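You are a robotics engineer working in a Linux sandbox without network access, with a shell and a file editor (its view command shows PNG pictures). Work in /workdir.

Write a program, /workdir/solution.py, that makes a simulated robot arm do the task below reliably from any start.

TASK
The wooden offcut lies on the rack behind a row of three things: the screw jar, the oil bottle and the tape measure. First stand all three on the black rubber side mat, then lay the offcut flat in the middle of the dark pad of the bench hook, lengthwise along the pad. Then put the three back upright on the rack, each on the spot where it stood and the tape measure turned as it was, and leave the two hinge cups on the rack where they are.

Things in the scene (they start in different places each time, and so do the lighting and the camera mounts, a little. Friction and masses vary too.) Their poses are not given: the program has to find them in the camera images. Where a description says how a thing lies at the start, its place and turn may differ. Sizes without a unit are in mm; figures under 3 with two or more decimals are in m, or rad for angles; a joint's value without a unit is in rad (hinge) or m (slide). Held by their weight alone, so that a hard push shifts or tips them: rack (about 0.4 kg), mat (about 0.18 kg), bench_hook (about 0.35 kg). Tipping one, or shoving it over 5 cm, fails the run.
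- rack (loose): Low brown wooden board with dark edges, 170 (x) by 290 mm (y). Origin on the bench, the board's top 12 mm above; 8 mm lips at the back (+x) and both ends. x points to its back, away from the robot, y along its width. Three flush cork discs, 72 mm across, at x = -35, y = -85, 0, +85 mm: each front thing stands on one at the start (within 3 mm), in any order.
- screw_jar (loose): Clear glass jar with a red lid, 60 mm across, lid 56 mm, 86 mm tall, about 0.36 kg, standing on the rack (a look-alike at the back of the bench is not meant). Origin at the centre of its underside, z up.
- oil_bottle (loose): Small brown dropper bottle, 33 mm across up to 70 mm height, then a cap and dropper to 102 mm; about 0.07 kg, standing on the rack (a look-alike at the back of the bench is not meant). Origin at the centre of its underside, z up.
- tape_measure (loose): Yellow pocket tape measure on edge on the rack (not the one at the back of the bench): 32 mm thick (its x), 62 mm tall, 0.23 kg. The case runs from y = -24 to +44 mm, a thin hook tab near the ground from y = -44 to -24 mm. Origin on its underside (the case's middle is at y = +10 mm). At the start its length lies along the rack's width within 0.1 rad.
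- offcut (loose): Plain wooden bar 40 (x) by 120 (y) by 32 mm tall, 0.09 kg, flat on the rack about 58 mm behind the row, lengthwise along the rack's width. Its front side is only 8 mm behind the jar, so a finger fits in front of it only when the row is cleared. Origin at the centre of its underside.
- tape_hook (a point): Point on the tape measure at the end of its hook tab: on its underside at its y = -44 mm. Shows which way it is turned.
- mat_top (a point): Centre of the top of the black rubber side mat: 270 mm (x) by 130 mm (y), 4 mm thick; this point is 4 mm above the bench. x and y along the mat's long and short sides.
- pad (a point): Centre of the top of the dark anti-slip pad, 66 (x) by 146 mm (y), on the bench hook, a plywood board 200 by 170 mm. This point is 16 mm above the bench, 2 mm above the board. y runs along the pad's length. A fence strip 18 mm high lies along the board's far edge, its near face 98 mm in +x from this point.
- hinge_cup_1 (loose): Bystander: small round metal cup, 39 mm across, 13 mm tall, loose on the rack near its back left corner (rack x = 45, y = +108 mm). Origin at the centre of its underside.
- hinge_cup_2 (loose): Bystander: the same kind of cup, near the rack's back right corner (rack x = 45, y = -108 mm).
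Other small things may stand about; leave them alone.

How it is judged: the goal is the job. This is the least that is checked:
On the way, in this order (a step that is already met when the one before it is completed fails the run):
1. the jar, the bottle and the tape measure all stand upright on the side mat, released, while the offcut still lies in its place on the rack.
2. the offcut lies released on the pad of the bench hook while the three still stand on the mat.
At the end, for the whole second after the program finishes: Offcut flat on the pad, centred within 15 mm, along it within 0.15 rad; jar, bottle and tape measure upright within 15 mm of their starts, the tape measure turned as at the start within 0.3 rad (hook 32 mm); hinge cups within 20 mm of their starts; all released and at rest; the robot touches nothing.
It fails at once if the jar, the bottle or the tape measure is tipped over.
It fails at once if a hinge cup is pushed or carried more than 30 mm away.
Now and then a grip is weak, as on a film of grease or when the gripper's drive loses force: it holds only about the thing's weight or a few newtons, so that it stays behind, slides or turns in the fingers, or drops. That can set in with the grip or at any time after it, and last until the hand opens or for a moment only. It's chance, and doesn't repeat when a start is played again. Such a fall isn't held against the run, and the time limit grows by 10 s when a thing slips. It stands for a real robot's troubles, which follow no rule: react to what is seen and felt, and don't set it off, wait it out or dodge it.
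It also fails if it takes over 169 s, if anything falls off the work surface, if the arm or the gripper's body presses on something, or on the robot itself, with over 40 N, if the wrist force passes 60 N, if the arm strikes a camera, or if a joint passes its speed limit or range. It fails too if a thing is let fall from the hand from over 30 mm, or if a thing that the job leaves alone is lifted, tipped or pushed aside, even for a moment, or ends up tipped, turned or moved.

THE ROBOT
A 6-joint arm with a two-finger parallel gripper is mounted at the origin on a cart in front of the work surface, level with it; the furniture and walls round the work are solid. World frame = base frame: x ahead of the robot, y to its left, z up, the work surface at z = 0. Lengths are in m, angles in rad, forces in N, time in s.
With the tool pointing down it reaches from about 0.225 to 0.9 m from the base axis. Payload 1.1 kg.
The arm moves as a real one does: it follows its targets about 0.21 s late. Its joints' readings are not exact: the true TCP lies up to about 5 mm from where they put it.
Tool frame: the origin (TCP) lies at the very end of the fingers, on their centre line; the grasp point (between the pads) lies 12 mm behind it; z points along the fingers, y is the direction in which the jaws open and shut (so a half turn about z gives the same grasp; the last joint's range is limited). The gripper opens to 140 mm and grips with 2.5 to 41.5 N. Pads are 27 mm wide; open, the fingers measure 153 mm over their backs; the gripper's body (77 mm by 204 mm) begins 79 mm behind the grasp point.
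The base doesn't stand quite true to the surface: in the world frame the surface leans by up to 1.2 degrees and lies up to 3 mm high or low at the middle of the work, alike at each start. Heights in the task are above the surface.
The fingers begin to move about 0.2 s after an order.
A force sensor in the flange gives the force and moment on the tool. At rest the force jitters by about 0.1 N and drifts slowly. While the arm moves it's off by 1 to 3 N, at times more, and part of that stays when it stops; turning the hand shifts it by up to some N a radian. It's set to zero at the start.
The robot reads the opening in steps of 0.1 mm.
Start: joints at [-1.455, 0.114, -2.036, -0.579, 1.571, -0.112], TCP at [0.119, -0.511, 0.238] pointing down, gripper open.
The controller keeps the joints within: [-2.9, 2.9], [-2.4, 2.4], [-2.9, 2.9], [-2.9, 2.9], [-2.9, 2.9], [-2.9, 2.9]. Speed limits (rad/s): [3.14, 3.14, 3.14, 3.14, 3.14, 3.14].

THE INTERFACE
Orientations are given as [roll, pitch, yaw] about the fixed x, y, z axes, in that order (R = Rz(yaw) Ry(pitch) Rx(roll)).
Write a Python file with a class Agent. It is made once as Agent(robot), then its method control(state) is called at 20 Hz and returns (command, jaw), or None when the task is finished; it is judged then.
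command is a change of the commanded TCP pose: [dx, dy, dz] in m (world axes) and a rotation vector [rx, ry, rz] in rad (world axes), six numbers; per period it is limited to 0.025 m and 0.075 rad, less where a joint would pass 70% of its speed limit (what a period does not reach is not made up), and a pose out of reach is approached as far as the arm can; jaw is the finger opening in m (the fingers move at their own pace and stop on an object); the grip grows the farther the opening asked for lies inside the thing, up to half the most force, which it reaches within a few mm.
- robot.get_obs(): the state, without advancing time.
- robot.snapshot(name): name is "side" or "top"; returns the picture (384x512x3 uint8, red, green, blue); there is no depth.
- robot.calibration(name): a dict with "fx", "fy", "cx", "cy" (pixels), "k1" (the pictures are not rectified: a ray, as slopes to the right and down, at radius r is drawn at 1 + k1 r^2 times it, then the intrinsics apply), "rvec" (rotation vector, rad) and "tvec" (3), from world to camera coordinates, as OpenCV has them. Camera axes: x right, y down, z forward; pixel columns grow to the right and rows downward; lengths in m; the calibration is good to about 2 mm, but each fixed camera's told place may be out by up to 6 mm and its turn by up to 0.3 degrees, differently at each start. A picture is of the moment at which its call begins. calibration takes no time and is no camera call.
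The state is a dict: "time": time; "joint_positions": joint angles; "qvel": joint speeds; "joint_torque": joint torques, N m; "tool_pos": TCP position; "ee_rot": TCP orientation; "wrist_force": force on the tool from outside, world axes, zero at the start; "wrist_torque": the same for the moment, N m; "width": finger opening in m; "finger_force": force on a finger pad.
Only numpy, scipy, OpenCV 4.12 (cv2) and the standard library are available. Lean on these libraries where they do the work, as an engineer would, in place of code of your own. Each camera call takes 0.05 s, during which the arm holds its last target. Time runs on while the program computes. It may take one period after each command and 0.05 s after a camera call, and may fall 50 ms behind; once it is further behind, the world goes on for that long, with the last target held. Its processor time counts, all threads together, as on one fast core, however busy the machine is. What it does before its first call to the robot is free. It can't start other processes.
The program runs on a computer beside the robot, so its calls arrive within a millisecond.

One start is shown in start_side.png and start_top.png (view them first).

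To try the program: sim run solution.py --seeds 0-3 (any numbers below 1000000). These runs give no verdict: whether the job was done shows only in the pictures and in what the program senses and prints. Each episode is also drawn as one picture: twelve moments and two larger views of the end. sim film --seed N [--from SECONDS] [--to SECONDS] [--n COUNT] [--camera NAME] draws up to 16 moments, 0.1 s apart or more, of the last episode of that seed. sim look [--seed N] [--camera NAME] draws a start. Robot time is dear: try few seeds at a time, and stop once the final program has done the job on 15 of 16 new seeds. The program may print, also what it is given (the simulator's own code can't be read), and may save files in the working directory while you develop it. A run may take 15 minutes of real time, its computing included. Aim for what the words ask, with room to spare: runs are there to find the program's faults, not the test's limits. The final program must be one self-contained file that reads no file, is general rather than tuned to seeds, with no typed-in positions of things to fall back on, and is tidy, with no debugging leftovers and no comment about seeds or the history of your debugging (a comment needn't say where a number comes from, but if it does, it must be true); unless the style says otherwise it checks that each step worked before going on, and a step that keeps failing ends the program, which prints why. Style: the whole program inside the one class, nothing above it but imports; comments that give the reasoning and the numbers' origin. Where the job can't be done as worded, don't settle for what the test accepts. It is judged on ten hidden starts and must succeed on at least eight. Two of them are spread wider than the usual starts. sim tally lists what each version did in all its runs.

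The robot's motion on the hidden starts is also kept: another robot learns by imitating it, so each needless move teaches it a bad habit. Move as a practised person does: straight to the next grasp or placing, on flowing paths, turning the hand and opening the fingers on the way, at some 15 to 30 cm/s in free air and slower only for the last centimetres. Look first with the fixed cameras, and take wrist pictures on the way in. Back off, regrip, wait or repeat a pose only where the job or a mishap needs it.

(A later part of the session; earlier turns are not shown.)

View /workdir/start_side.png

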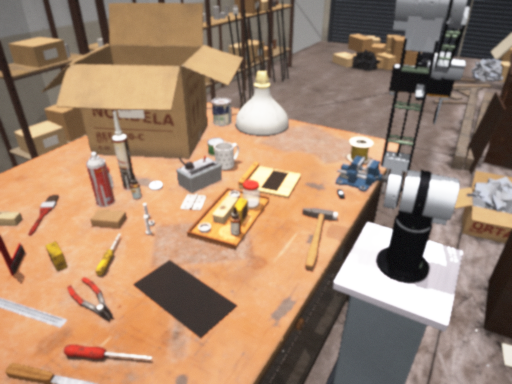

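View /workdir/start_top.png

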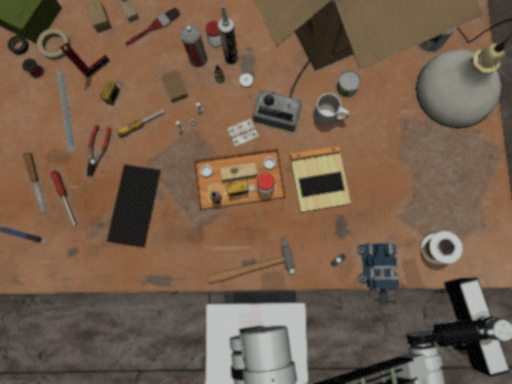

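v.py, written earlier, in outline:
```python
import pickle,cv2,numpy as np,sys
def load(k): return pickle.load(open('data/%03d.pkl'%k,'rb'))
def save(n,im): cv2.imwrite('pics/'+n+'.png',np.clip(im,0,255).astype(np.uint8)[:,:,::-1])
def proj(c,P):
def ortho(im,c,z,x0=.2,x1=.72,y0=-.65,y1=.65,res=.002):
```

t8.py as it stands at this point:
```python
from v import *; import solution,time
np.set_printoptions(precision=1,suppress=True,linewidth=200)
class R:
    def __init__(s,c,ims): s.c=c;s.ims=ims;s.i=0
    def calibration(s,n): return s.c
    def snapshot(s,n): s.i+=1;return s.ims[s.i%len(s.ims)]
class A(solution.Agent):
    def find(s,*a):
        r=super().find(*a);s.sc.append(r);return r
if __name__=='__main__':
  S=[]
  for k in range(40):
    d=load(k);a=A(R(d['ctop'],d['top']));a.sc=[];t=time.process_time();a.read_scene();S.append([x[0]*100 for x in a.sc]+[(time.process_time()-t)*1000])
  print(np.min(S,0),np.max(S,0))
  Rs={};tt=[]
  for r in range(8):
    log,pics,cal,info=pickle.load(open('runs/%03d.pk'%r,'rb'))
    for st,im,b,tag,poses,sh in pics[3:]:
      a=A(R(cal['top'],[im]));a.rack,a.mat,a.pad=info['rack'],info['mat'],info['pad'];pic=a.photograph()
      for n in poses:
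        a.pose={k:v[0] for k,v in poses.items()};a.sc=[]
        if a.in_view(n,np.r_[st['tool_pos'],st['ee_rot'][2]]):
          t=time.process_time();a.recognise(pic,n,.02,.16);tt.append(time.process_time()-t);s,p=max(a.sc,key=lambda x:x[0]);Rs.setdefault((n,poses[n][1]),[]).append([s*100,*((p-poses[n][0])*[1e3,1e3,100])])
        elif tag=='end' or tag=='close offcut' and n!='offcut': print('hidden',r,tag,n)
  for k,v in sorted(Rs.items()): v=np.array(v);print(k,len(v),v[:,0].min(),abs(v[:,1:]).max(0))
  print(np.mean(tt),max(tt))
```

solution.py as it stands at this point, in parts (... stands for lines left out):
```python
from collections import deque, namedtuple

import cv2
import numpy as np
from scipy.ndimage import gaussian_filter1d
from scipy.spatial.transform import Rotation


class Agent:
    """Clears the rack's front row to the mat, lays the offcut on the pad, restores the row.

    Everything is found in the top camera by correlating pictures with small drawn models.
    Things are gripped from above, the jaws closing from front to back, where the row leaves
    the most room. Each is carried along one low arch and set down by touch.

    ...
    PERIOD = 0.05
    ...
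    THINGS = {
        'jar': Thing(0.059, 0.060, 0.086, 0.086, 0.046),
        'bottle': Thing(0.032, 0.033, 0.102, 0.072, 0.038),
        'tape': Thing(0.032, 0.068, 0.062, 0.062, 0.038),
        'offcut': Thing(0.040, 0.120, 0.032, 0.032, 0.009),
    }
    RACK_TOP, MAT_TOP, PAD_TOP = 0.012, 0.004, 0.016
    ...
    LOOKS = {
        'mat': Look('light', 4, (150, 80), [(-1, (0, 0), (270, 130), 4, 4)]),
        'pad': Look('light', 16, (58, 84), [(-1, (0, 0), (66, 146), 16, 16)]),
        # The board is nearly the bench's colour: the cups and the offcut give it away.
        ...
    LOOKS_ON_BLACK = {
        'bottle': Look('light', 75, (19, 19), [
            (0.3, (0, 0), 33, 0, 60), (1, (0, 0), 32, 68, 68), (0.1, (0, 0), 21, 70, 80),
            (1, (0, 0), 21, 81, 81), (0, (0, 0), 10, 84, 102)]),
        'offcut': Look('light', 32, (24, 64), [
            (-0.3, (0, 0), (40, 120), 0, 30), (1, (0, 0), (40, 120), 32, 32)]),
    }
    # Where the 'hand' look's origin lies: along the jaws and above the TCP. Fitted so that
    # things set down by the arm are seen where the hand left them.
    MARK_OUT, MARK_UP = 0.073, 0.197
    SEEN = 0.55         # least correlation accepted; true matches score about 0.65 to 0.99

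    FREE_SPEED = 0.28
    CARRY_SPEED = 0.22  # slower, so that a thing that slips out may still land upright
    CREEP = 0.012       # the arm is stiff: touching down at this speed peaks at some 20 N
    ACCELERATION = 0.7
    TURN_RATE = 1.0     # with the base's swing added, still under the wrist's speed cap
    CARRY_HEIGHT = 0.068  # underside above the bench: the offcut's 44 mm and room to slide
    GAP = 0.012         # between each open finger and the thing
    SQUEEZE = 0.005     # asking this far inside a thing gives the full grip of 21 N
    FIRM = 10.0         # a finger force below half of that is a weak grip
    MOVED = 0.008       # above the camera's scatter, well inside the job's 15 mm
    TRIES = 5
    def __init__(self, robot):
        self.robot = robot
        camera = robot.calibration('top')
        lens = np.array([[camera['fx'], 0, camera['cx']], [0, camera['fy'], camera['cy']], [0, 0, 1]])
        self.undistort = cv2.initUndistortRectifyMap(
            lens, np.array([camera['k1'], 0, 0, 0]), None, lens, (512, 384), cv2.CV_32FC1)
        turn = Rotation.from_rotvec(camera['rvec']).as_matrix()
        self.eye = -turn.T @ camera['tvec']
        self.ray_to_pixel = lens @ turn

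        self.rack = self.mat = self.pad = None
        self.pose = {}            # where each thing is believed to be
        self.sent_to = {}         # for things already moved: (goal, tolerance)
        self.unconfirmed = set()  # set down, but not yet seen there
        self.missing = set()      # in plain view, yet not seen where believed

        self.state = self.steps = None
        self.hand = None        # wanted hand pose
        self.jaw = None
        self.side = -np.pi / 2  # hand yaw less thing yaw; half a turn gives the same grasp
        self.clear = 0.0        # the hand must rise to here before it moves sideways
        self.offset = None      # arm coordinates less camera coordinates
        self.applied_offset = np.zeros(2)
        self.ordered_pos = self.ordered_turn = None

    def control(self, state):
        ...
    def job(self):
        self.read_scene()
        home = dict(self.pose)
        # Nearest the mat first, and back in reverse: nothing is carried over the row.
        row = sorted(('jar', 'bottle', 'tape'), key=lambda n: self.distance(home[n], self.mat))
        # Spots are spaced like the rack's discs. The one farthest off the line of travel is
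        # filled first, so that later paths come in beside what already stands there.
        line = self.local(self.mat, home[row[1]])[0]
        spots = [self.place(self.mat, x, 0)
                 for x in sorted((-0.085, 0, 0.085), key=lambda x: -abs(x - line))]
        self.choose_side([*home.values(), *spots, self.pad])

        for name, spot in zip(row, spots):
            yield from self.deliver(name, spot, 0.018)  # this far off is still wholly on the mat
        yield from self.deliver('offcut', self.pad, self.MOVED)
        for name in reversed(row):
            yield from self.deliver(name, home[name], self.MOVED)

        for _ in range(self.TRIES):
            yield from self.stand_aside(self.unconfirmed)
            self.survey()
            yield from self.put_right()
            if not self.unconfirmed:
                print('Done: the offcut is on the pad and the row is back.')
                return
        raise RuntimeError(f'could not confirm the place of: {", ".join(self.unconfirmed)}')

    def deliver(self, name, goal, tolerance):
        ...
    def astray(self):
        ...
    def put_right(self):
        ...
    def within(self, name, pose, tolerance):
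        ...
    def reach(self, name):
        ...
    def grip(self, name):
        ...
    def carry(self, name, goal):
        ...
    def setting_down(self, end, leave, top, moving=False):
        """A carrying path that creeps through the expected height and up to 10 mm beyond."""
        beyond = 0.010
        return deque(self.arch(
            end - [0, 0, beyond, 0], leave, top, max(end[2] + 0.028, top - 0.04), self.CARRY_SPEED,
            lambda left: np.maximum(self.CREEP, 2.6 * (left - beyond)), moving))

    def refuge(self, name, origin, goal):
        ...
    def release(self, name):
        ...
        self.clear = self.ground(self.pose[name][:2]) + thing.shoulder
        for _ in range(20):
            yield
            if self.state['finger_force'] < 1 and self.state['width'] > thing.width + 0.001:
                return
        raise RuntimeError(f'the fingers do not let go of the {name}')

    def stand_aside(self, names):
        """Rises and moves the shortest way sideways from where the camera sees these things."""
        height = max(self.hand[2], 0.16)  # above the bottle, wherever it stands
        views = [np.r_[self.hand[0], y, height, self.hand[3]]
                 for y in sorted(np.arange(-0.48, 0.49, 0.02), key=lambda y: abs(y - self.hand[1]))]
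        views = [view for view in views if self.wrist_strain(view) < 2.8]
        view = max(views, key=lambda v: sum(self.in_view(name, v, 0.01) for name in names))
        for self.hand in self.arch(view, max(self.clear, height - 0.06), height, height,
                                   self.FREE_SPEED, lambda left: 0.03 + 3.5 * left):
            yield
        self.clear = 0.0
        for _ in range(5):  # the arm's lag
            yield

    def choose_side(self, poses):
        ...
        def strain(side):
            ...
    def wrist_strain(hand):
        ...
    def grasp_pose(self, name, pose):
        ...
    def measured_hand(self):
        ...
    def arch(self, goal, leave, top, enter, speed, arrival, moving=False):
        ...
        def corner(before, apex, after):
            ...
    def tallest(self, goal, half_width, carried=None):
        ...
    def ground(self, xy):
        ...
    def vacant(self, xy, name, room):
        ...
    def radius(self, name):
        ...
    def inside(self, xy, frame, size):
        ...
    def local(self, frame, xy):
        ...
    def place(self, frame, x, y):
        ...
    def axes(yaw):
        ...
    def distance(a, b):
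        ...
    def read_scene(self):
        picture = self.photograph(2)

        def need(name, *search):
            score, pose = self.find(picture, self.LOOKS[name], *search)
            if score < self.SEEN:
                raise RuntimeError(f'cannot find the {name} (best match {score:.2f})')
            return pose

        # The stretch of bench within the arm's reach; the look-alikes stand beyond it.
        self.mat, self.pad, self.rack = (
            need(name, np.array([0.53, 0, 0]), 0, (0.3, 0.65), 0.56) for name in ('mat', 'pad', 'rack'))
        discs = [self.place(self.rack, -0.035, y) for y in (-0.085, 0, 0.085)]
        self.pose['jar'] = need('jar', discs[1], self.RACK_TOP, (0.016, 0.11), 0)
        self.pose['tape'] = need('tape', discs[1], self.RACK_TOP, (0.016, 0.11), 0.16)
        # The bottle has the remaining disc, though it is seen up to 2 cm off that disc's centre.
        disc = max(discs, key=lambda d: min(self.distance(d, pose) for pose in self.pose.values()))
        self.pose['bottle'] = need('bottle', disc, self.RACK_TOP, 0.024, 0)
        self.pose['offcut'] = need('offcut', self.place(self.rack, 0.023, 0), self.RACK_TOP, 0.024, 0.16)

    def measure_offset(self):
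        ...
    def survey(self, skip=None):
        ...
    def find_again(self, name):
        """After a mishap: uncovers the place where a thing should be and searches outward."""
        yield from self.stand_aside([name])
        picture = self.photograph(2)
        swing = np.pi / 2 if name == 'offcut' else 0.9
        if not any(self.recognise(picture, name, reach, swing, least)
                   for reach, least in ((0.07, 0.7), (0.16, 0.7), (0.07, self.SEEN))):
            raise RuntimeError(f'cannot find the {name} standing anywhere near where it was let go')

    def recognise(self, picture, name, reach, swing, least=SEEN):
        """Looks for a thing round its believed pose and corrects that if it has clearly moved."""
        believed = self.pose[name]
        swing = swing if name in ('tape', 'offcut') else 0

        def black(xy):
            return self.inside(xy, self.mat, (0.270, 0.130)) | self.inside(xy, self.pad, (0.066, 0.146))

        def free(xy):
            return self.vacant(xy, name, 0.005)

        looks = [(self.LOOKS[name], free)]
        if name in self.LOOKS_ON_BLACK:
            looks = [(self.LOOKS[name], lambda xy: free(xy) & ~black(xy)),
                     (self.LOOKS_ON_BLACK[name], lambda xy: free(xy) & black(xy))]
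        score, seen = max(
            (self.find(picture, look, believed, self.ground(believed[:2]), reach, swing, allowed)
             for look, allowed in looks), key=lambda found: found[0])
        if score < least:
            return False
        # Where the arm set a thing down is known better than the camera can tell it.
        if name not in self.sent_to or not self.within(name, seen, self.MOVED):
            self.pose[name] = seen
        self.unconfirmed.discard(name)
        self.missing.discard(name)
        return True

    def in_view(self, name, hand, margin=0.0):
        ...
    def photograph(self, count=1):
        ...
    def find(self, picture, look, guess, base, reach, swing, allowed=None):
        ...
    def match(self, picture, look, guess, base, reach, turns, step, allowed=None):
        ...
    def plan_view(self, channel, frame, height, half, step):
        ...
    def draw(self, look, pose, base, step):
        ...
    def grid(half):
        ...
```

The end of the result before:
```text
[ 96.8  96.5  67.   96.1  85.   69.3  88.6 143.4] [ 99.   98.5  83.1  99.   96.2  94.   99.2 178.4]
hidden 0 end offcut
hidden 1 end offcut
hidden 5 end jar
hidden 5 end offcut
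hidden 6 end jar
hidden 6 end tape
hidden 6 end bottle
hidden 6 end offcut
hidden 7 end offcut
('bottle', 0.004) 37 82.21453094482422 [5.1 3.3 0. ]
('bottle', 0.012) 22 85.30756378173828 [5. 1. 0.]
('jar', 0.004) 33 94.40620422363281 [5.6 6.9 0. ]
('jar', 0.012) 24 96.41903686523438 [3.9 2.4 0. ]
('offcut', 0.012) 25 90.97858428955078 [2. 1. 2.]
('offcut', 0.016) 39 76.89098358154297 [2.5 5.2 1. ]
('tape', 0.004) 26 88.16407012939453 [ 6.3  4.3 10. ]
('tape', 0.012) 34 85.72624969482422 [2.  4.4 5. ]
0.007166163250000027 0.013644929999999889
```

```bash
cd /workdir; python3 - <<'E'
s=open('solution.py').read()
s=s.replace("up to 10 mm beyond","up to 7 mm beyond").replace("beyond = 0.010","beyond = 0.007")
s=s.replace("""anywhere near where it was let go')
""","""anywhere near where it was let go')
        self.recognise(picture, name, 0.012, 0.08)  # again, now that its ground's height is known
""")
open('solution.py','w').write(s)
E
cat > mk.py <<'E'
import sys
faults=sys.argv[1] if len(sys.argv)>1 else '{}'
s=open('solution.py').read().replace('class Agent:','class Base:')
s+='''
import pickle,os,time
FAULTS=%s
class Agent(Base):
    def __init__(s,r):
        super().__init__(r);s.log=[];s.pics=[];s.n=0;s.f=None
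    def control(s,st):
        o=super().control(st);s.log.append((dict(st),s.ordered_pos.copy(),s.jaw,''))
        if o is None:
            k=len(os.listdir('/workdir/runs'));print('log',k);pickle.dump((s.log,s.pics,{'top':s.robot.calibration('top')},dict(rack=s.rack,mat=s.mat,pad=s.pad)),open('/workdir/runs/%%03d.pk'%%k,'wb'));return
        if s.f:
            t0,dur,d,w=s.f
            if t0<=st['time']<t0+dur and s.jaw<w: return o[0],w+d
        return o
    def photograph(s,c=1):
        p=super().photograph(c);s.pics.append((dict(s.state),{k:v.astype(np.float16) for k,v in p.items() if k in('light','red','yellow')},dict(s.pose)));return p
    def carry(s,name,goal):
        f=FAULTS.get(s.n);s.n+=1
        if f: s.f=(s.state['time']+f[0],f[1],f[2],s.state['width']);print('INJECT',name,f)
        o=yield from super().carry(name,goal);s.f=None
        print('%%.1f'%%s.state['time'],name,o,'dz %%.1f'%%(1e3*(s.measured_hand()[2]-s.grasp_pose(name,s.pose[name])[2])));return o
    def find(s,pic,look,guess,*a):
        r=super().find(pic,look,guess,*a)
        if len(a)==4 and r[0]>0: s.rs.append('%%.2f%%s'%%(r[0],((r[1]-guess)*[1e3,1e3,100]).round().astype(int).tolist()))
        return r
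    def recognise(s,pic,name,*a):
        s.rs=[];r=super().recognise(pic,name,*a)
        if a[0]!=.02 or not r or name in s.unconfirmed or s.n>=7 or s.rs and max(s.rs)<'0.75': print('    see',name,a[0],*s.rs)
        return r
    def measure_offset(s):
        super().measure_offset();print('offset',None if s.offset is None else (s.offset*1e3).round(1))
'''%faults
open('dev.py','w').write(s)
E
python3 mk.py; sim run dev.py --seeds 8-11 | grep -v drawn
```

```text
seed 8: ran (51.83 s, 0.12 s of it while the program computed)
  peaks (forces smoothed over 0.04 s; joint_speed as a share of its limit): {'wrist_N': 16.98, 'joint_speed': 0.28}
  printed:
    offset [-1.2  1.9]
    7.3 jar placed dz 2.0
    13.9 bottle placed dz 1.5
    20.9 tape placed dz 2.1
    27.5 offcut placed dz -0.1
    35.3 tape placed dz 0.5
    42.1 bottle placed dz 0.8
    48.5 jar placed dz 0.3
        see offcut 0.02 0.85[0, 0, 0]
        see jar 0.02 0.98[1, 0, 0]
    Done: the offcut is on the pad and the row is back.
    log 8
seed 9: ran (68.32 s, 0.17 s of it while the program computed)
  peaks (forces smoothed over 0.04 s; joint_speed as a share of its limit): {'wrist_N': 14.92, 'joint_speed': 0.32}
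  printed:
    offset [-8.7 -3. ]
    9.6 jar placed dz 0.7
    19.2 tape placed dz 0.0
    29.5 bottle placed dz 0.6
    37.4 offcut placed dz 0.8
    46.1 bottle placed dz 1.9
    55.8 tape placed dz 2.4
    64.9 jar placed dz 1.5
        see bottle 0.02 0.92[-2, 0, 0]
        see tape 0.02 0.88[-1, 0, -1]
        see jar 0.02 0.97[1, 0, 0]
    Done: the offcut is on the pad and the row is back.
    log 11
seed 10: ran (67.47 s, 0.12 s of it while the program computed)
  peaks (forces smoothed over 0.04 s; joint_speed as a share of its limit): {'wrist_N': 12.1, 'joint_speed': 0.33}
  printed:
    offset [-2.3 -2.8]
    9.6 jar placed dz -0.4
    19.2 bottle placed dz -0.1
    29.4 tape placed dz 0.3
    37.0 offcut placed dz 0.6
    45.4 tape placed dz 2.4
    55.0 bottle placed dz 2.5
    64.1 jar placed dz 2.8
        see tape 0.02 0.96[-2, 0, 0]
        see bottle 0.02 0.84[-1, 1, 0]
        see jar 0.02 0.98[0, 1, 0]
    Done: the offcut is on the pad and the row is back.
    log 10
seed 11: ran (53.23 s, 0.12 s of it while the program computed)
  peaks (forces smoothed over 0.04 s; joint_speed as a share of its limit): {'wrist_N': 11.88, 'joint_speed': 0.32}
  printed:
    offset [6.3 2.3]
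    7.4 bottle placed dz 2.2
    14.2 jar placed dz 1.7
    21.3 tape placed dz 2.4
    28.1 offcut placed dz -0.4
    36.4 tape placed dz 0.1
    43.4 jar placed dz 0.6
    50.0 bottle placed dz 0.3
        see offcut 0.02 0.83[2, 2, 1]
        see bottle 0.02 0.88[-1, 0, 0]
    Done: the offcut is on the pad and the row is back.
    log 9
4 run
```

```bash
cd /workdir; python3 mk.py '{0:(0.0,9,-.0003),2:(1.0,9,-.0003),4:(0.7,9,-.0002),6:(0.8,9,-.0002),8:(1.1,9,-.0001),10:(1.9,9,-.0002)}'; sim run dev.py --seeds 12 ; python3 mk.py '{0:(0.0,.6,.002),2:(1.3,.3,.002),4:(1.2,.3,.002),6:(1.0,.3,.002)}'; sim run dev.py --seeds 13
```

```text
seed 12: ran (68.37 s, 0.12 s of it while the program computed)
  peaks (forces smoothed over 0.04 s; joint_speed as a share of its limit): {'wrist_N': 13.6, 'joint_speed': 0.33}
  printed:
    offset [-2.  -4.7]
    INJECT tape (0.0, 9, -0.0003)
    9.5 tape placed dz -0.0
    19.3 bottle placed dz -0.3
    INJECT jar (1.0, 9, -0.0003)
    29.7 jar placed dz -0.9
    37.4 offcut placed dz 0.4
    INJECT jar (0.7, 9, -0.0002)
    46.1 jar placed dz 3.1
    55.8 bottle placed dz 2.8
    INJECT tape (0.8, 9, -0.0002)
    65.0 tape placed dz 2.6
        see jar 0.02 0.99[0, 0, 0]
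        see bottle 0.02 0.90[-1, 0, 0]
        see tape 0.02 0.88[0, 0, 0]
    Done: the offcut is on the pad and the row is back.
    log 12
seed 12 drawn, picture: /workdir/pics/film_54_12.png
1 run
seed 13: ran (20.07 s, 0.12 s of it while the program computed)
  peaks (forces smoothed over 0.04 s; joint_speed as a share of its limit): {'wrist_N': 8.81, 'joint_speed': 0.31}
  printed:
    offset [-5.4 -4.6]
    INJECT tape (0.0, 0.6, 0.002)
    The grip on the tape went weak: setting it down.
    5.7 tape parked dz 1.4
    11.0 tape placed dz -0.1
    INJECT bottle (1.3, 0.3, 0.002)
    The grip on the bottle went weak: setting it down.
    The bottle slipped out of the fingers.
    17.0 bottle lost dz 48.4
        see bottle 0.07 0.38[-41, 66, 0] 0.37[60, 41, 0]
        see bottle 0.16 0.50[1, 165, 0] 0.34[58, 42, 0]
        see bottle 0.07 0.38[-41, 66, 0] 0.37[60, 41, 0]
    Stopping: cannot find the bottle standing anywhere near where it was let go
    log 13
seed 13 drawn, picture: /workdir/pics/film_55_13.png
1 run
```

```bash
cd /workdir; sim film --seed 13 --from 16.2 --to 17.7 --n 12; python3 - <<'E'
from v import *
for r,a,b in((12,4.3,6),(13,4.5,6.5),(13,16.2,17)):
 log=pickle.load(open('runs/%03d.pk'%r,'rb'))[0];print()
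 for l in log:
    s=l[0]
    if a<s['time']<b and (r==13 or int(s['time']*20)%4==0): print('%.2f z %.1f cmd %.1f w %.2f jaw %.1f ff %.1f'%(s['time'],s['tool_pos'][2]*1e3,l[1][2]*1e3,s['width']*1e3,l[2]*1e3,s['finger_force']),s['wrist_force'].round(1))
E
```

View /workdir/pics/film_55_13.png

```text
picture: /workdir/pics/part_1_13.png

4.42 z 51.3 cmd 50.0 w 38.45 jaw 27.0 ff 0.0 [-0.4  1.2  0.2]
4.62 z 51.2 cmd 59.4 w 33.26 jaw 27.0 ff 19.7 [-1.6  0.8  1.4]
4.82 z 56.9 cmd 87.0 w 33.41 jaw 27.0 ff 16.8 [-0.6  0.3 -3.4]
5.02 z 82.0 cmd 101.4 w 33.41 jaw 27.0 ff 16.6 [-0.3  2.1 -2. ]
5.22 z 99.1 cmd 105.8 w 33.41 jaw 27.0 ff 16.6 [-1.4  2.4 -2. ]
5.42 z 106.0 cmd 106.0 w 33.41 jaw 27.0 ff 16.6 [-1.4  2.1 -2.5]
5.62 z 107.3 cmd 106.0 w 33.41 jaw 27.0 ff 16.6 [-1.2  0.9 -3.2]
5.82 z 107.7 cmd 106.0 w 33.41 jaw 27.0 ff 16.6 [-1.   1.4 -1.7]

4.52 z 51.9 cmd 50.0 w 50.11 jaw 28.0 ff 0.0 [1.1 1.3 0.5]
4.57 z 51.7 cmd 50.0 w 46.37 jaw 27.0 ff 0.0 [1.1 1.6 0.9]
4.62 z 51.5 cmd 50.0 w 42.34 jaw 27.0 ff 0.0 [0.9 1.7 0.4]
4.67 z 51.4 cmd 50.0 w 38.45 jaw 27.0 ff 0.0 [0.8 1.4 0.2]
4.72 z 51.2 cmd 50.0 w 34.42 jaw 27.0 ff 0.3 [-0.4  2.   1. ]
4.77 z 51.2 cmd 51.4 w 32.54 jaw 27.0 ff 20.1 [0.4 1.1 1.5]
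4.82 z 51.2 cmd 54.5 w 32.54 jaw 27.0 ff 20.1 [0.1 1.  2.1]
4.87 z 51.2 cmd 59.4 w 32.54 jaw 27.0 ff 20.1 [0.1 1.3 1.9]
4.92 z 51.2 cmd 66.0 w 32.54 jaw 27.0 ff 20.1 [ 1.4  1.9 -1.5]
4.97 z 51.4 cmd 74.2 w 32.54 jaw 27.0 ff 20.1 [ 0.7  1.5 -2.9]
5.02 z 53.3 cmd 53.3 w 33.84 jaw 27.0 ff 0.0 [ 0.8  1.5 -0.5]
5.07 z 57.0 cmd 53.2 w 34.27 jaw 27.0 ff 0.0 [ 0.3  1.1 -0.8]
5.12 z 61.3 cmd 53.0 w 34.42 jaw 27.0 ff 0.4 [0.8 1.  0.8]
5.17 z 62.2 cmd 52.6 w 34.56 jaw 27.0 ff 0.3 [0.4 1.5 1.3]
5.22 z 61.0 cmd 52.0 w 34.56 jaw 27.0 ff 0.3 [-0.1  1.3  0.9]
5.27 z 59.0 cmd 51.4 w 34.56 jaw 27.0 ff 0.2 [0.1 2.1 0.9]
5.32 z 57.0 cmd 50.8 w 34.56 jaw 27.0 ff 0.0 [0.7 1.5 0.7]
5.37 z 55.3 cmd 50.2 w 34.56 jaw 27.0 ff 0.0 [0.9 1.1 0.2]
5.42 z 54.0 cmd 49.6 w 34.56 jaw 27.0 ff 0.0 [ 0.7  1.3 -0.1]
5.47 z 53.1 cmd 49.0 w 34.56 jaw 27.0 ff 0.0 [0.8 1.8 0.3]
5.52 z 52.4 cmd 48.4 w 34.56 jaw 27.0 ff 0.0 [0.9 1.6 0.4]
5.57 z 51.8 cmd 47.8 w 34.56 jaw 27.0 ff 0.0 [1.1 1.2 0.6]
5.62 z 51.4 cmd 50.9 w 32.11 jaw 27.0 ff 20.6 [-0.5  1.   6. ]
5.67 z 51.4 cmd 50.9 w 32.11 jaw 56.1 ff 20.6 [-1.3  0.4  7.9]
5.72 z 51.4 cmd 50.9 w 32.11 jaw 56.1 ff 20.6 [-1.2  0.5  8.1]
5.77 z 51.4 cmd 50.9 w 32.11 jaw 56.1 ff 20.6 [-1.   0.5  8.1]
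5.82 z 51.4 cmd 50.9 w 32.11 jaw 56.1 ff 20.6 [-0.3  1.3  5. ]
5.87 z 51.4 cmd 50.9 w 32.11 jaw 56.1 ff 20.6 [1.3 2.1 3.7]
5.92 z 51.0 cmd 50.0 w 36.72 jaw 56.1 ff 0.0 [0.5 2.  0.1]
5.97 z 50.7 cmd 50.0 w 45.50 jaw 52.1 ff 0.0 [0.4 2.  0.4]
6.02 z 50.7 cmd 50.0 w 52.42 jaw 48.1 ff 0.0 [0.4 1.9 0.3]
6.07 z 50.7 cmd 50.0 w 54.86 jaw 44.1 ff 0.0 [0.6 1.7 0.5]
6.12 z 50.7 cmd 50.0 w 55.73 jaw 40.1 ff 0.0 [0.5 1.9 0.4]
6.17 z 50.7 cmd 50.0 w 56.02 jaw 36.1 ff 0.0 [0.5 2.1 0.5]
6.22 z 50.7 cmd 50.0 w 53.57 jaw 32.1 ff 0.0 [0.4 1.9 0.6]
6.27 z 50.7 cmd 50.0 w 50.26 jaw 28.1 ff 0.0 [0.4 2.1 0.4]
6.32 z 50.7 cmd 50.0 w 46.37 jaw 27.0 ff 0.0 [0.4 2.  0.5]
6.37 z 50.7 cmd 50.0 w 42.48 jaw 27.0 ff 0.0 [0.4 1.9 0.5]
6.42 z 50.7 cmd 50.0 w 38.45 jaw 27.0 ff 0.0 [0.4 2.1 0.7]
6.47 z 50.7 cmd 50.0 w 34.56 jaw 27.0 ff 0.0 [0.5 1.9 0.5]

16.22 z 106.5 cmd 106.0 w 31.54 jaw 27.0 ff 20.7 [ 0.5  1.4 -1.4]
16.27 z 106.5 cmd 106.0 w 31.54 jaw 27.0 ff 20.7 [ 0.6  1.6 -1.1]
16.32 z 106.6 cmd 106.0 w 31.54 jaw 27.0 ff 20.8 [ 0.6  2.  -1.2]
16.37 z 106.6 cmd 106.0 w 31.54 jaw 27.0 ff 20.7 [ 1.   1.6 -0.8]
16.42 z 106.6 cmd 106.0 w 31.54 jaw 27.0 ff 20.7 [-0.   1.7 -1.4]
16.47 z 106.6 cmd 106.0 w 31.54 jaw 27.0 ff 20.8 [ 0.5  1.7 -0.3]
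16.52 z 106.6 cmd 106.0 w 31.54 jaw 27.0 ff 20.7 [ 0.3  2.5 -1.3]
16.57 z 106.6 cmd 106.0 w 31.54 jaw 27.0 ff 20.7 [ 0.9  1.1 -0.7]
16.62 z 106.7 cmd 106.0 w 32.83 jaw 27.0 ff 0.0 [ 0.6  2.1 -0.5]
16.67 z 106.9 cmd 106.0 w 33.26 jaw 27.0 ff 0.0 [1.5 2.5 1.2]
16.72 z 106.9 cmd 105.3 w 33.41 jaw 27.0 ff 0.0 [1.2 2.  0.1]
16.77 z 107.0 cmd 103.0 w 33.55 jaw 27.0 ff 0.0 [0.6 0.9 0.9]
16.82 z 106.9 cmd 99.1 w 33.55 jaw 27.0 ff 0.0 [1.2 1.2 0.2]
16.87 z 106.7 cmd 94.2 w 33.55 jaw 27.0 ff 0.0 [1.5 2.1 0.2]
16.92 z 106.2 cmd 89.4 w 33.55 jaw 27.0 ff 0.0 [2.2 0.9 1.4]
16.97 z 105.0 cmd 85.1 w 29.95 jaw 27.0 ff 0.0 [1.5 0.5 1. ]
```

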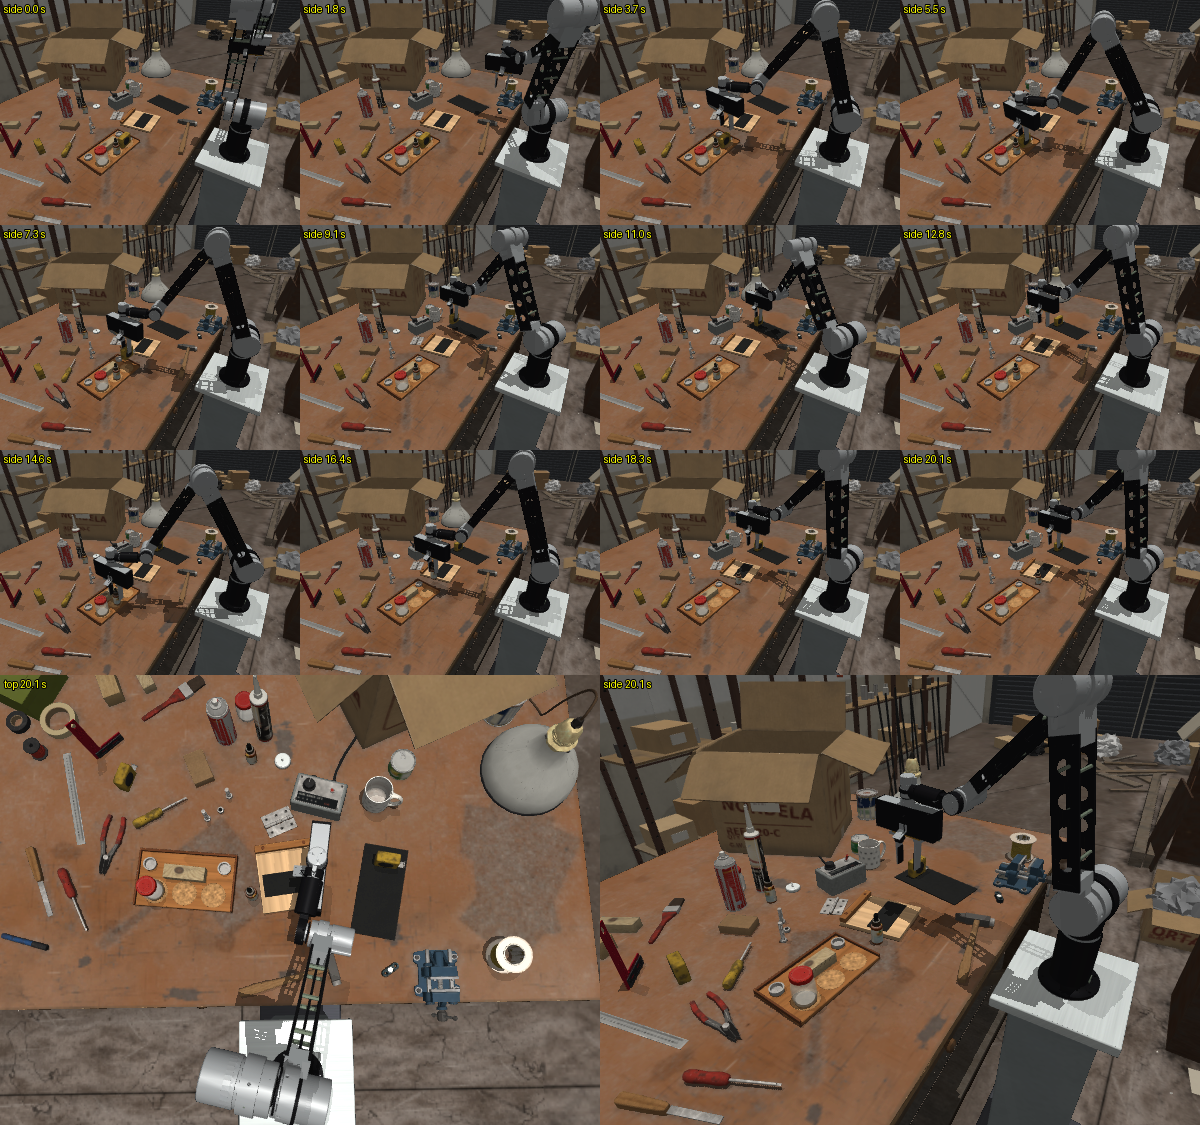

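```bash
cd /workdir; python3 - <<'E'
from v import *
log,pics,cal,info=pickle.load(open('runs/013.pk','rb'))
a={k:v.astype(np.float32) for k,v in pics[0][1].items()};b={k:v.astype(np.float32) for k,v in pics[-1][1].items()}
print(pics[-1][2],proj(cal['top'],[np.r_[pics[-1][2]['bottle'][:2],0]]))
c=lambda x:cv2.resize(x[140:240,170:290],None,fx=5,fy=5,interpolation=cv2.INTER_CUBIC)
im=np.vstack([np.hstack([c((b['light']-3)*100),c(b['red']*300),c(b['yellow']*300)]),np.hstack([c((b[k]-a[k])*g+128) for k,g in(('light',100),('red',300),('yellow',300))])])
save('m',np.dstack([im]*3))
E
```

View /workdir/pics/m.png

```text
{'jar': array([ 0.52923299,  0.40673189, -0.09      ]), 'tape': array([ 0.59974877, -0.26757829, -0.2       ]), 'bottle': array([ 0.51274383,  0.04597151, -0.13522989]), 'offcut': array([ 0.57942176,  0.31789188, -0.12      ])} [[242.48947872 189.40900818]]
```

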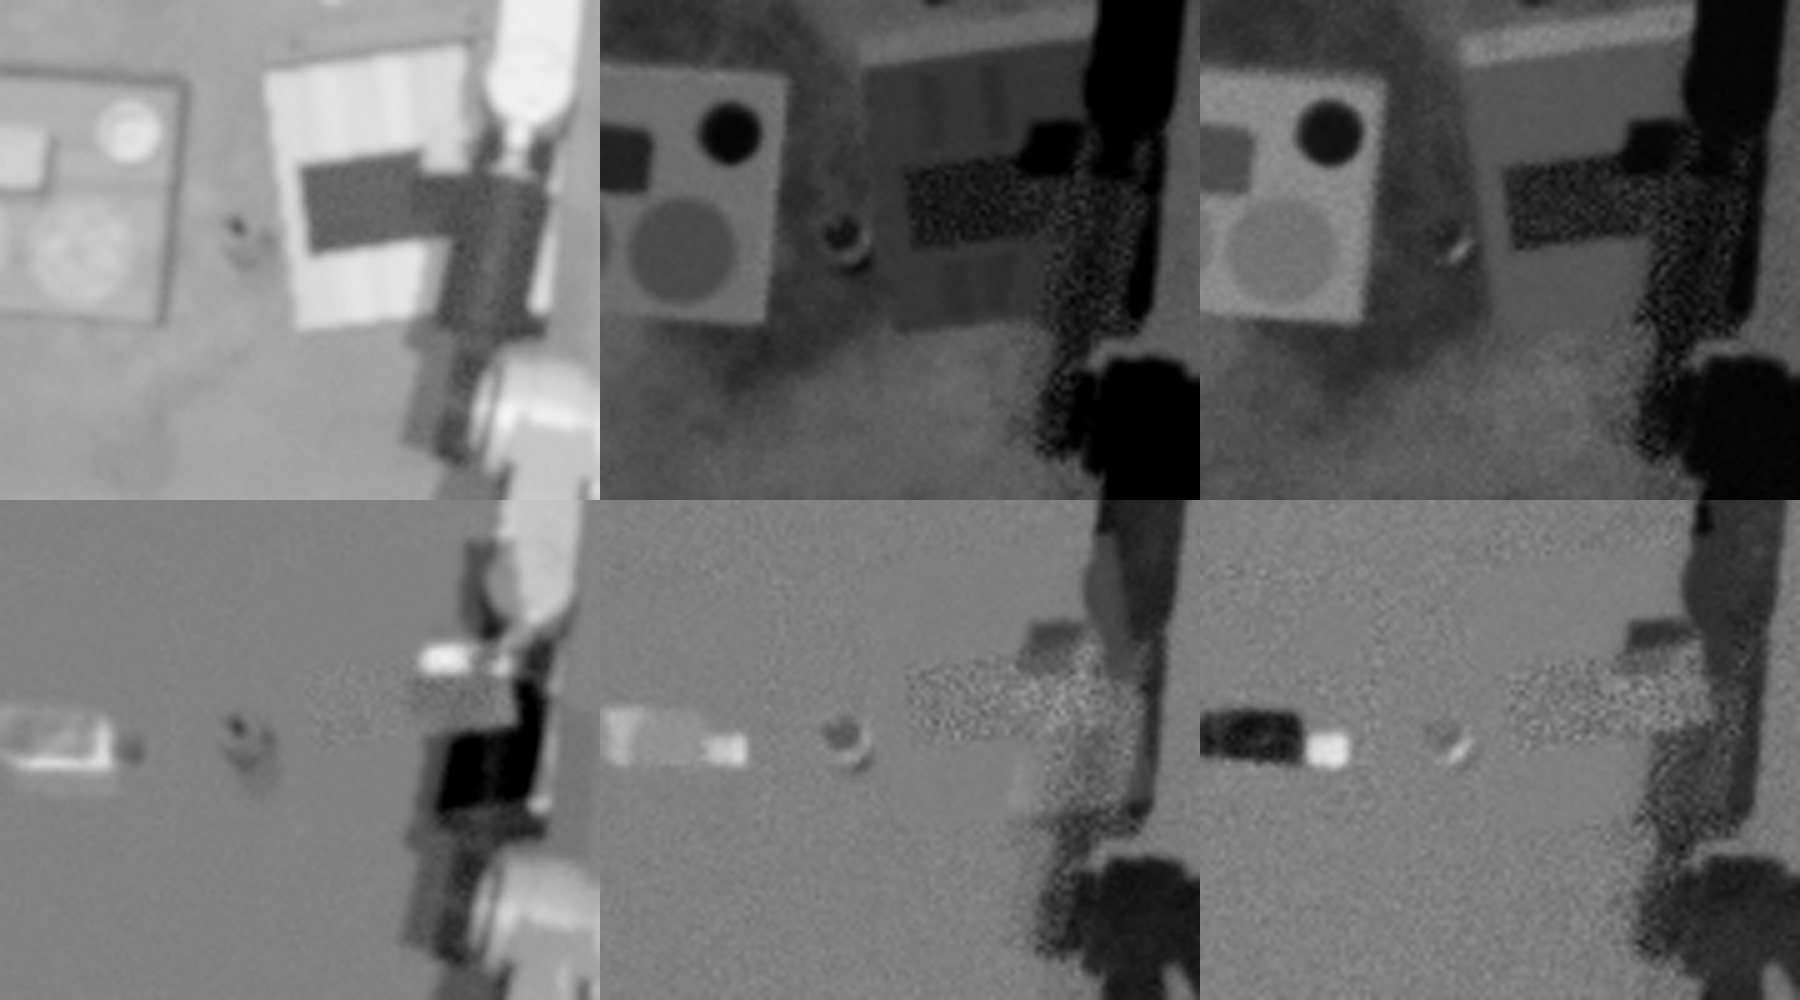

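```bash
cd /workdir; python3 - <<'E'
s=open('solution.py').read()
def rep(a,b):
    global s
    assert s.count(a)==1,a
    s=s.replace(a,b)
rep("""    # Where the 'hand' look's""","""    # Dropped on the stained bench or the plywood, they show best against the first picture.
    LOOKS_AS_CHANGE = {
        'bottle': Look('change', 90, (24, 24), [
            (-0.7, (0, 0), 33, 0, 66), (-0.5, (0, 0), 31, 68, 68), (-0.7, (0, 0), 21, 70, 82),
            (-0.35, (0, 0), 21, 83, 83), (-1.3, (0, 0), 10, 86, 102)]),
        'offcut': Look('brighter', 32, (28, 68), [(1, (0, 0), (40, 120), 32, 32)]),
    }
    # Where the 'hand' look's""")
rep("""        self.rack = self.mat = self.pad = None
""","""        self.rack = self.mat = self.pad = self.first_picture = None
""")
rep("""        picture = self.photograph(2)

        def need""","""        picture = self.first_picture = self.photograph(2)

        def need""")
rep("""        yield from self.stand_aside([name])
        picture = self.photograph(2)
""","""        yield from self.stand_aside([name], 0.06)  # it may have bounced
        picture = self.photograph(2)
        picture['change'] = picture['light'] - self.first_picture['light']
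        picture['brighter'] = np.clip(picture['change'], -0.05, 0.3)  # alike on bench and rubber
""")
rep("self.stand_aside(self.unconfirmed)","self.stand_aside(self.unconfirmed, 0.01)")
rep("def stand_aside(self, names):","def stand_aside(self, names, margin):")
rep("self.in_view(name, v, 0.01)","self.in_view(name, v, margin)")
rep("""        score, seen = max(
""","""        if name in self.LOOKS_AS_CHANGE and 'change' in picture:  # on the rack, much has changed
            looks.append((self.LOOKS_AS_CHANGE[name],
                          lambda xy: free(xy) & ~self.inside(xy, self.rack, (0.170, 0.290))))
        score, seen = max(
""")
open('solution.py','w').write(s)
s=open('mk.py').read()
rep("        o=super().control(st);","        if s.f and s.f[2] is None and s.f[0]<=st['time']<s.f[0]+s.f[1]: st=dict(st,finger_force=min(2.9,st['finger_force']))\n        o=super().control(st);")
rep("if t0<=st","if d is not None and t0<=st")
open('mk.py','w').write(s)
E
python3 - <<'E'
from t8 import *
log,pics,cal,info=pickle.load(open('runs/013.pk','rb'))
f=lambda p:{k:v.astype(np.float32) for k,v in p.items()}
a=A(R(cal['top'],[]));a.rack,a.mat,a.pad=info['rack'],info['mat'],info['pad'];a.pose=pics[-1][2];p=f(pics[-1][1]);p['change']=p['light']-f(pics[0][1])['light']
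for r in(.07,.16): a.sc=[];b=a.pose['bottle'];a.recognise(p,'bottle',r,0,2);print([(round(float(s),2),(q-b)*1e3) for s,q in a.sc])
E
python3 mk.py '{0:(1.2,9,None),2:(1.3,.12,.002),4:(0.3,9,None),6:(1.1,.12,.002),8:(1.5,.12,.002),10:(1.3,.12,.002),12:(1.5,9,None)}'; sim run dev.py --seeds 13-14
```

```text
[(0.38, array([-41.5,  66.2,   0. ])), (0.37, array([60.1, 41.3,  0. ])), (0.92, array([-4.2, 73.2,  0. ]))]
[(0.5, array([  1.3, 165.3,   0. ])), (0.34, array([58.1, 41.5,  0. ])), (0.92, array([-4.2, 73.2,  0. ]))]
seed 13: ran (40.32 s, 0.12 s of it while the program computed)
  peaks (forces smoothed over 0.04 s; joint_speed as a share of its limit): {'wrist_N': 8.23, 'joint_speed': 0.44}
  printed:
    offset [-5.4 -4.6]
    INJECT tape (1.2, 9, None)
    The grip on the tape went weak: setting it down.
    7.7 tape parked dz 1.0
    12.0 tape placed dz 0.2
    INJECT bottle (1.3, 0.12, 0.002)
    The grip on the bottle went weak: setting it down.
    The bottle slipped out of the fingers.
    17.9 bottle lost dz 53.1
        see bottle 0.07 0.45[-30, 38, 0] 0.37[62, 12, 0] 0.41[-33, -68, 0]
        see bottle 0.16 0.89[-150, -17, 0] 0.41[61, -132, 0] 0.79[102, -147, 0]
        see bottle 0.012 0.89[2, 1, 0] 0.31[-18, -14, 0]
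    No firm grip on the bottle.
        see bottle 0.07 0.71[-45, -18, 0] 0.62[-28, -62, 0]
        see bottle 0.012 0.71[0, 0, 0] 0.24[-18, -13, 0]
    No firm grip on the bottle.
        see bottle 0.07 0.72[1, -1, 0] 0.70[16, -48, 0]
        see bottle 0.012 0.72[0, 0, 0]
    No firm grip on the bottle.
        see bottle 0.07 0.71[-1, 1, 0] 0.71[14, -46, 0]
        see bottle 0.012 0.71[0, 0, 0] 0.24[-18, -14, 0]
    No firm grip on the bottle.
        see bottle 0.07 0.71[0, 0, 0] 0.71[15, -47, 0]
        see bottle 0.012 0.71[0, 0, 0] 0.24[-18, -13, 0]
    Stopping: the bottle did not reach its place in 5 tries
    log 14
seed 14: ran (58.36 s, 0.26 s of it while the program computed)
  peaks (forces smoothed over 0.04 s; joint_speed as a share of its limit): {'wrist_N': 13.22, 'joint_speed': 0.23}
  printed:
    offset [-2.9 -7.5]
    INJECT tape (1.2, 9, None)
    The grip on the tape went weak: setting it down.
    6.3 tape parked dz 2.1
    10.6 tape placed dz 1.7
    INJECT bottle (1.3, 0.12, 0.002)
    The grip on the bottle went weak: setting it down.
    The bottle slipped out of the fingers.
    16.8 bottle lost dz 68.6
        see bottle 0.07 0.76[-13, -20, 0] 0.58[-49, -42, 0]
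        see bottle 0.012 0.76[0, 0, 0] 0.50[16, 2, 0]
    24.7 bottle placed dz 1.9
    INJECT jar (0.3, 9, None)
    The grip on the jar went weak: setting it down.
    30.8 jar parked dz 1.1
    37.0 jar placed dz 2.0
    INJECT offcut (1.1, 0.12, 0.002)
    The grip on the offcut went weak: setting it down.
    The offcut slipped out of the fingers.
    43.0 offcut lost dz 69.1
        see offcut 0.07 0.94[3, -4, -19] 0.77[2, -3, -13]
        see offcut 0.012 0.94[0, 0, 0] 0.77[-1, 0, 5]
        see tape 0.02 0.93[-6, -1, 4]
        see bottle 0.02 0.90[0, 0, 0]
        see jar 0.02 0.96[-6, 3, 0]
    50.3 offcut placed dz 0.4
        see offcut 0.02 0.89[-3, -6, 2]
    INJECT jar (1.5, 0.12, 0.002)
    The grip on the jar went weak: setting it down.
    The jar slipped out of the fingers.
    55.2 jar lost dz 60.8
        see jar 0.07 0.54[-58, 51, 0]
        see jar 0.16 0.67[91, 92, 0]
        see jar 0.07 0.54[-58, 51, 0]
    Stopping: cannot find the jar standing anywhere near where it was let go
    log 15
seed 13 drawn, picture: /workdir/pics/film_57_13.png
seed 14 drawn, picture: /workdir/pics/film_57_14.png
2 run
```

View /workdir/pics/film_57_13.png

View /workdir/pics/film_57_14.png

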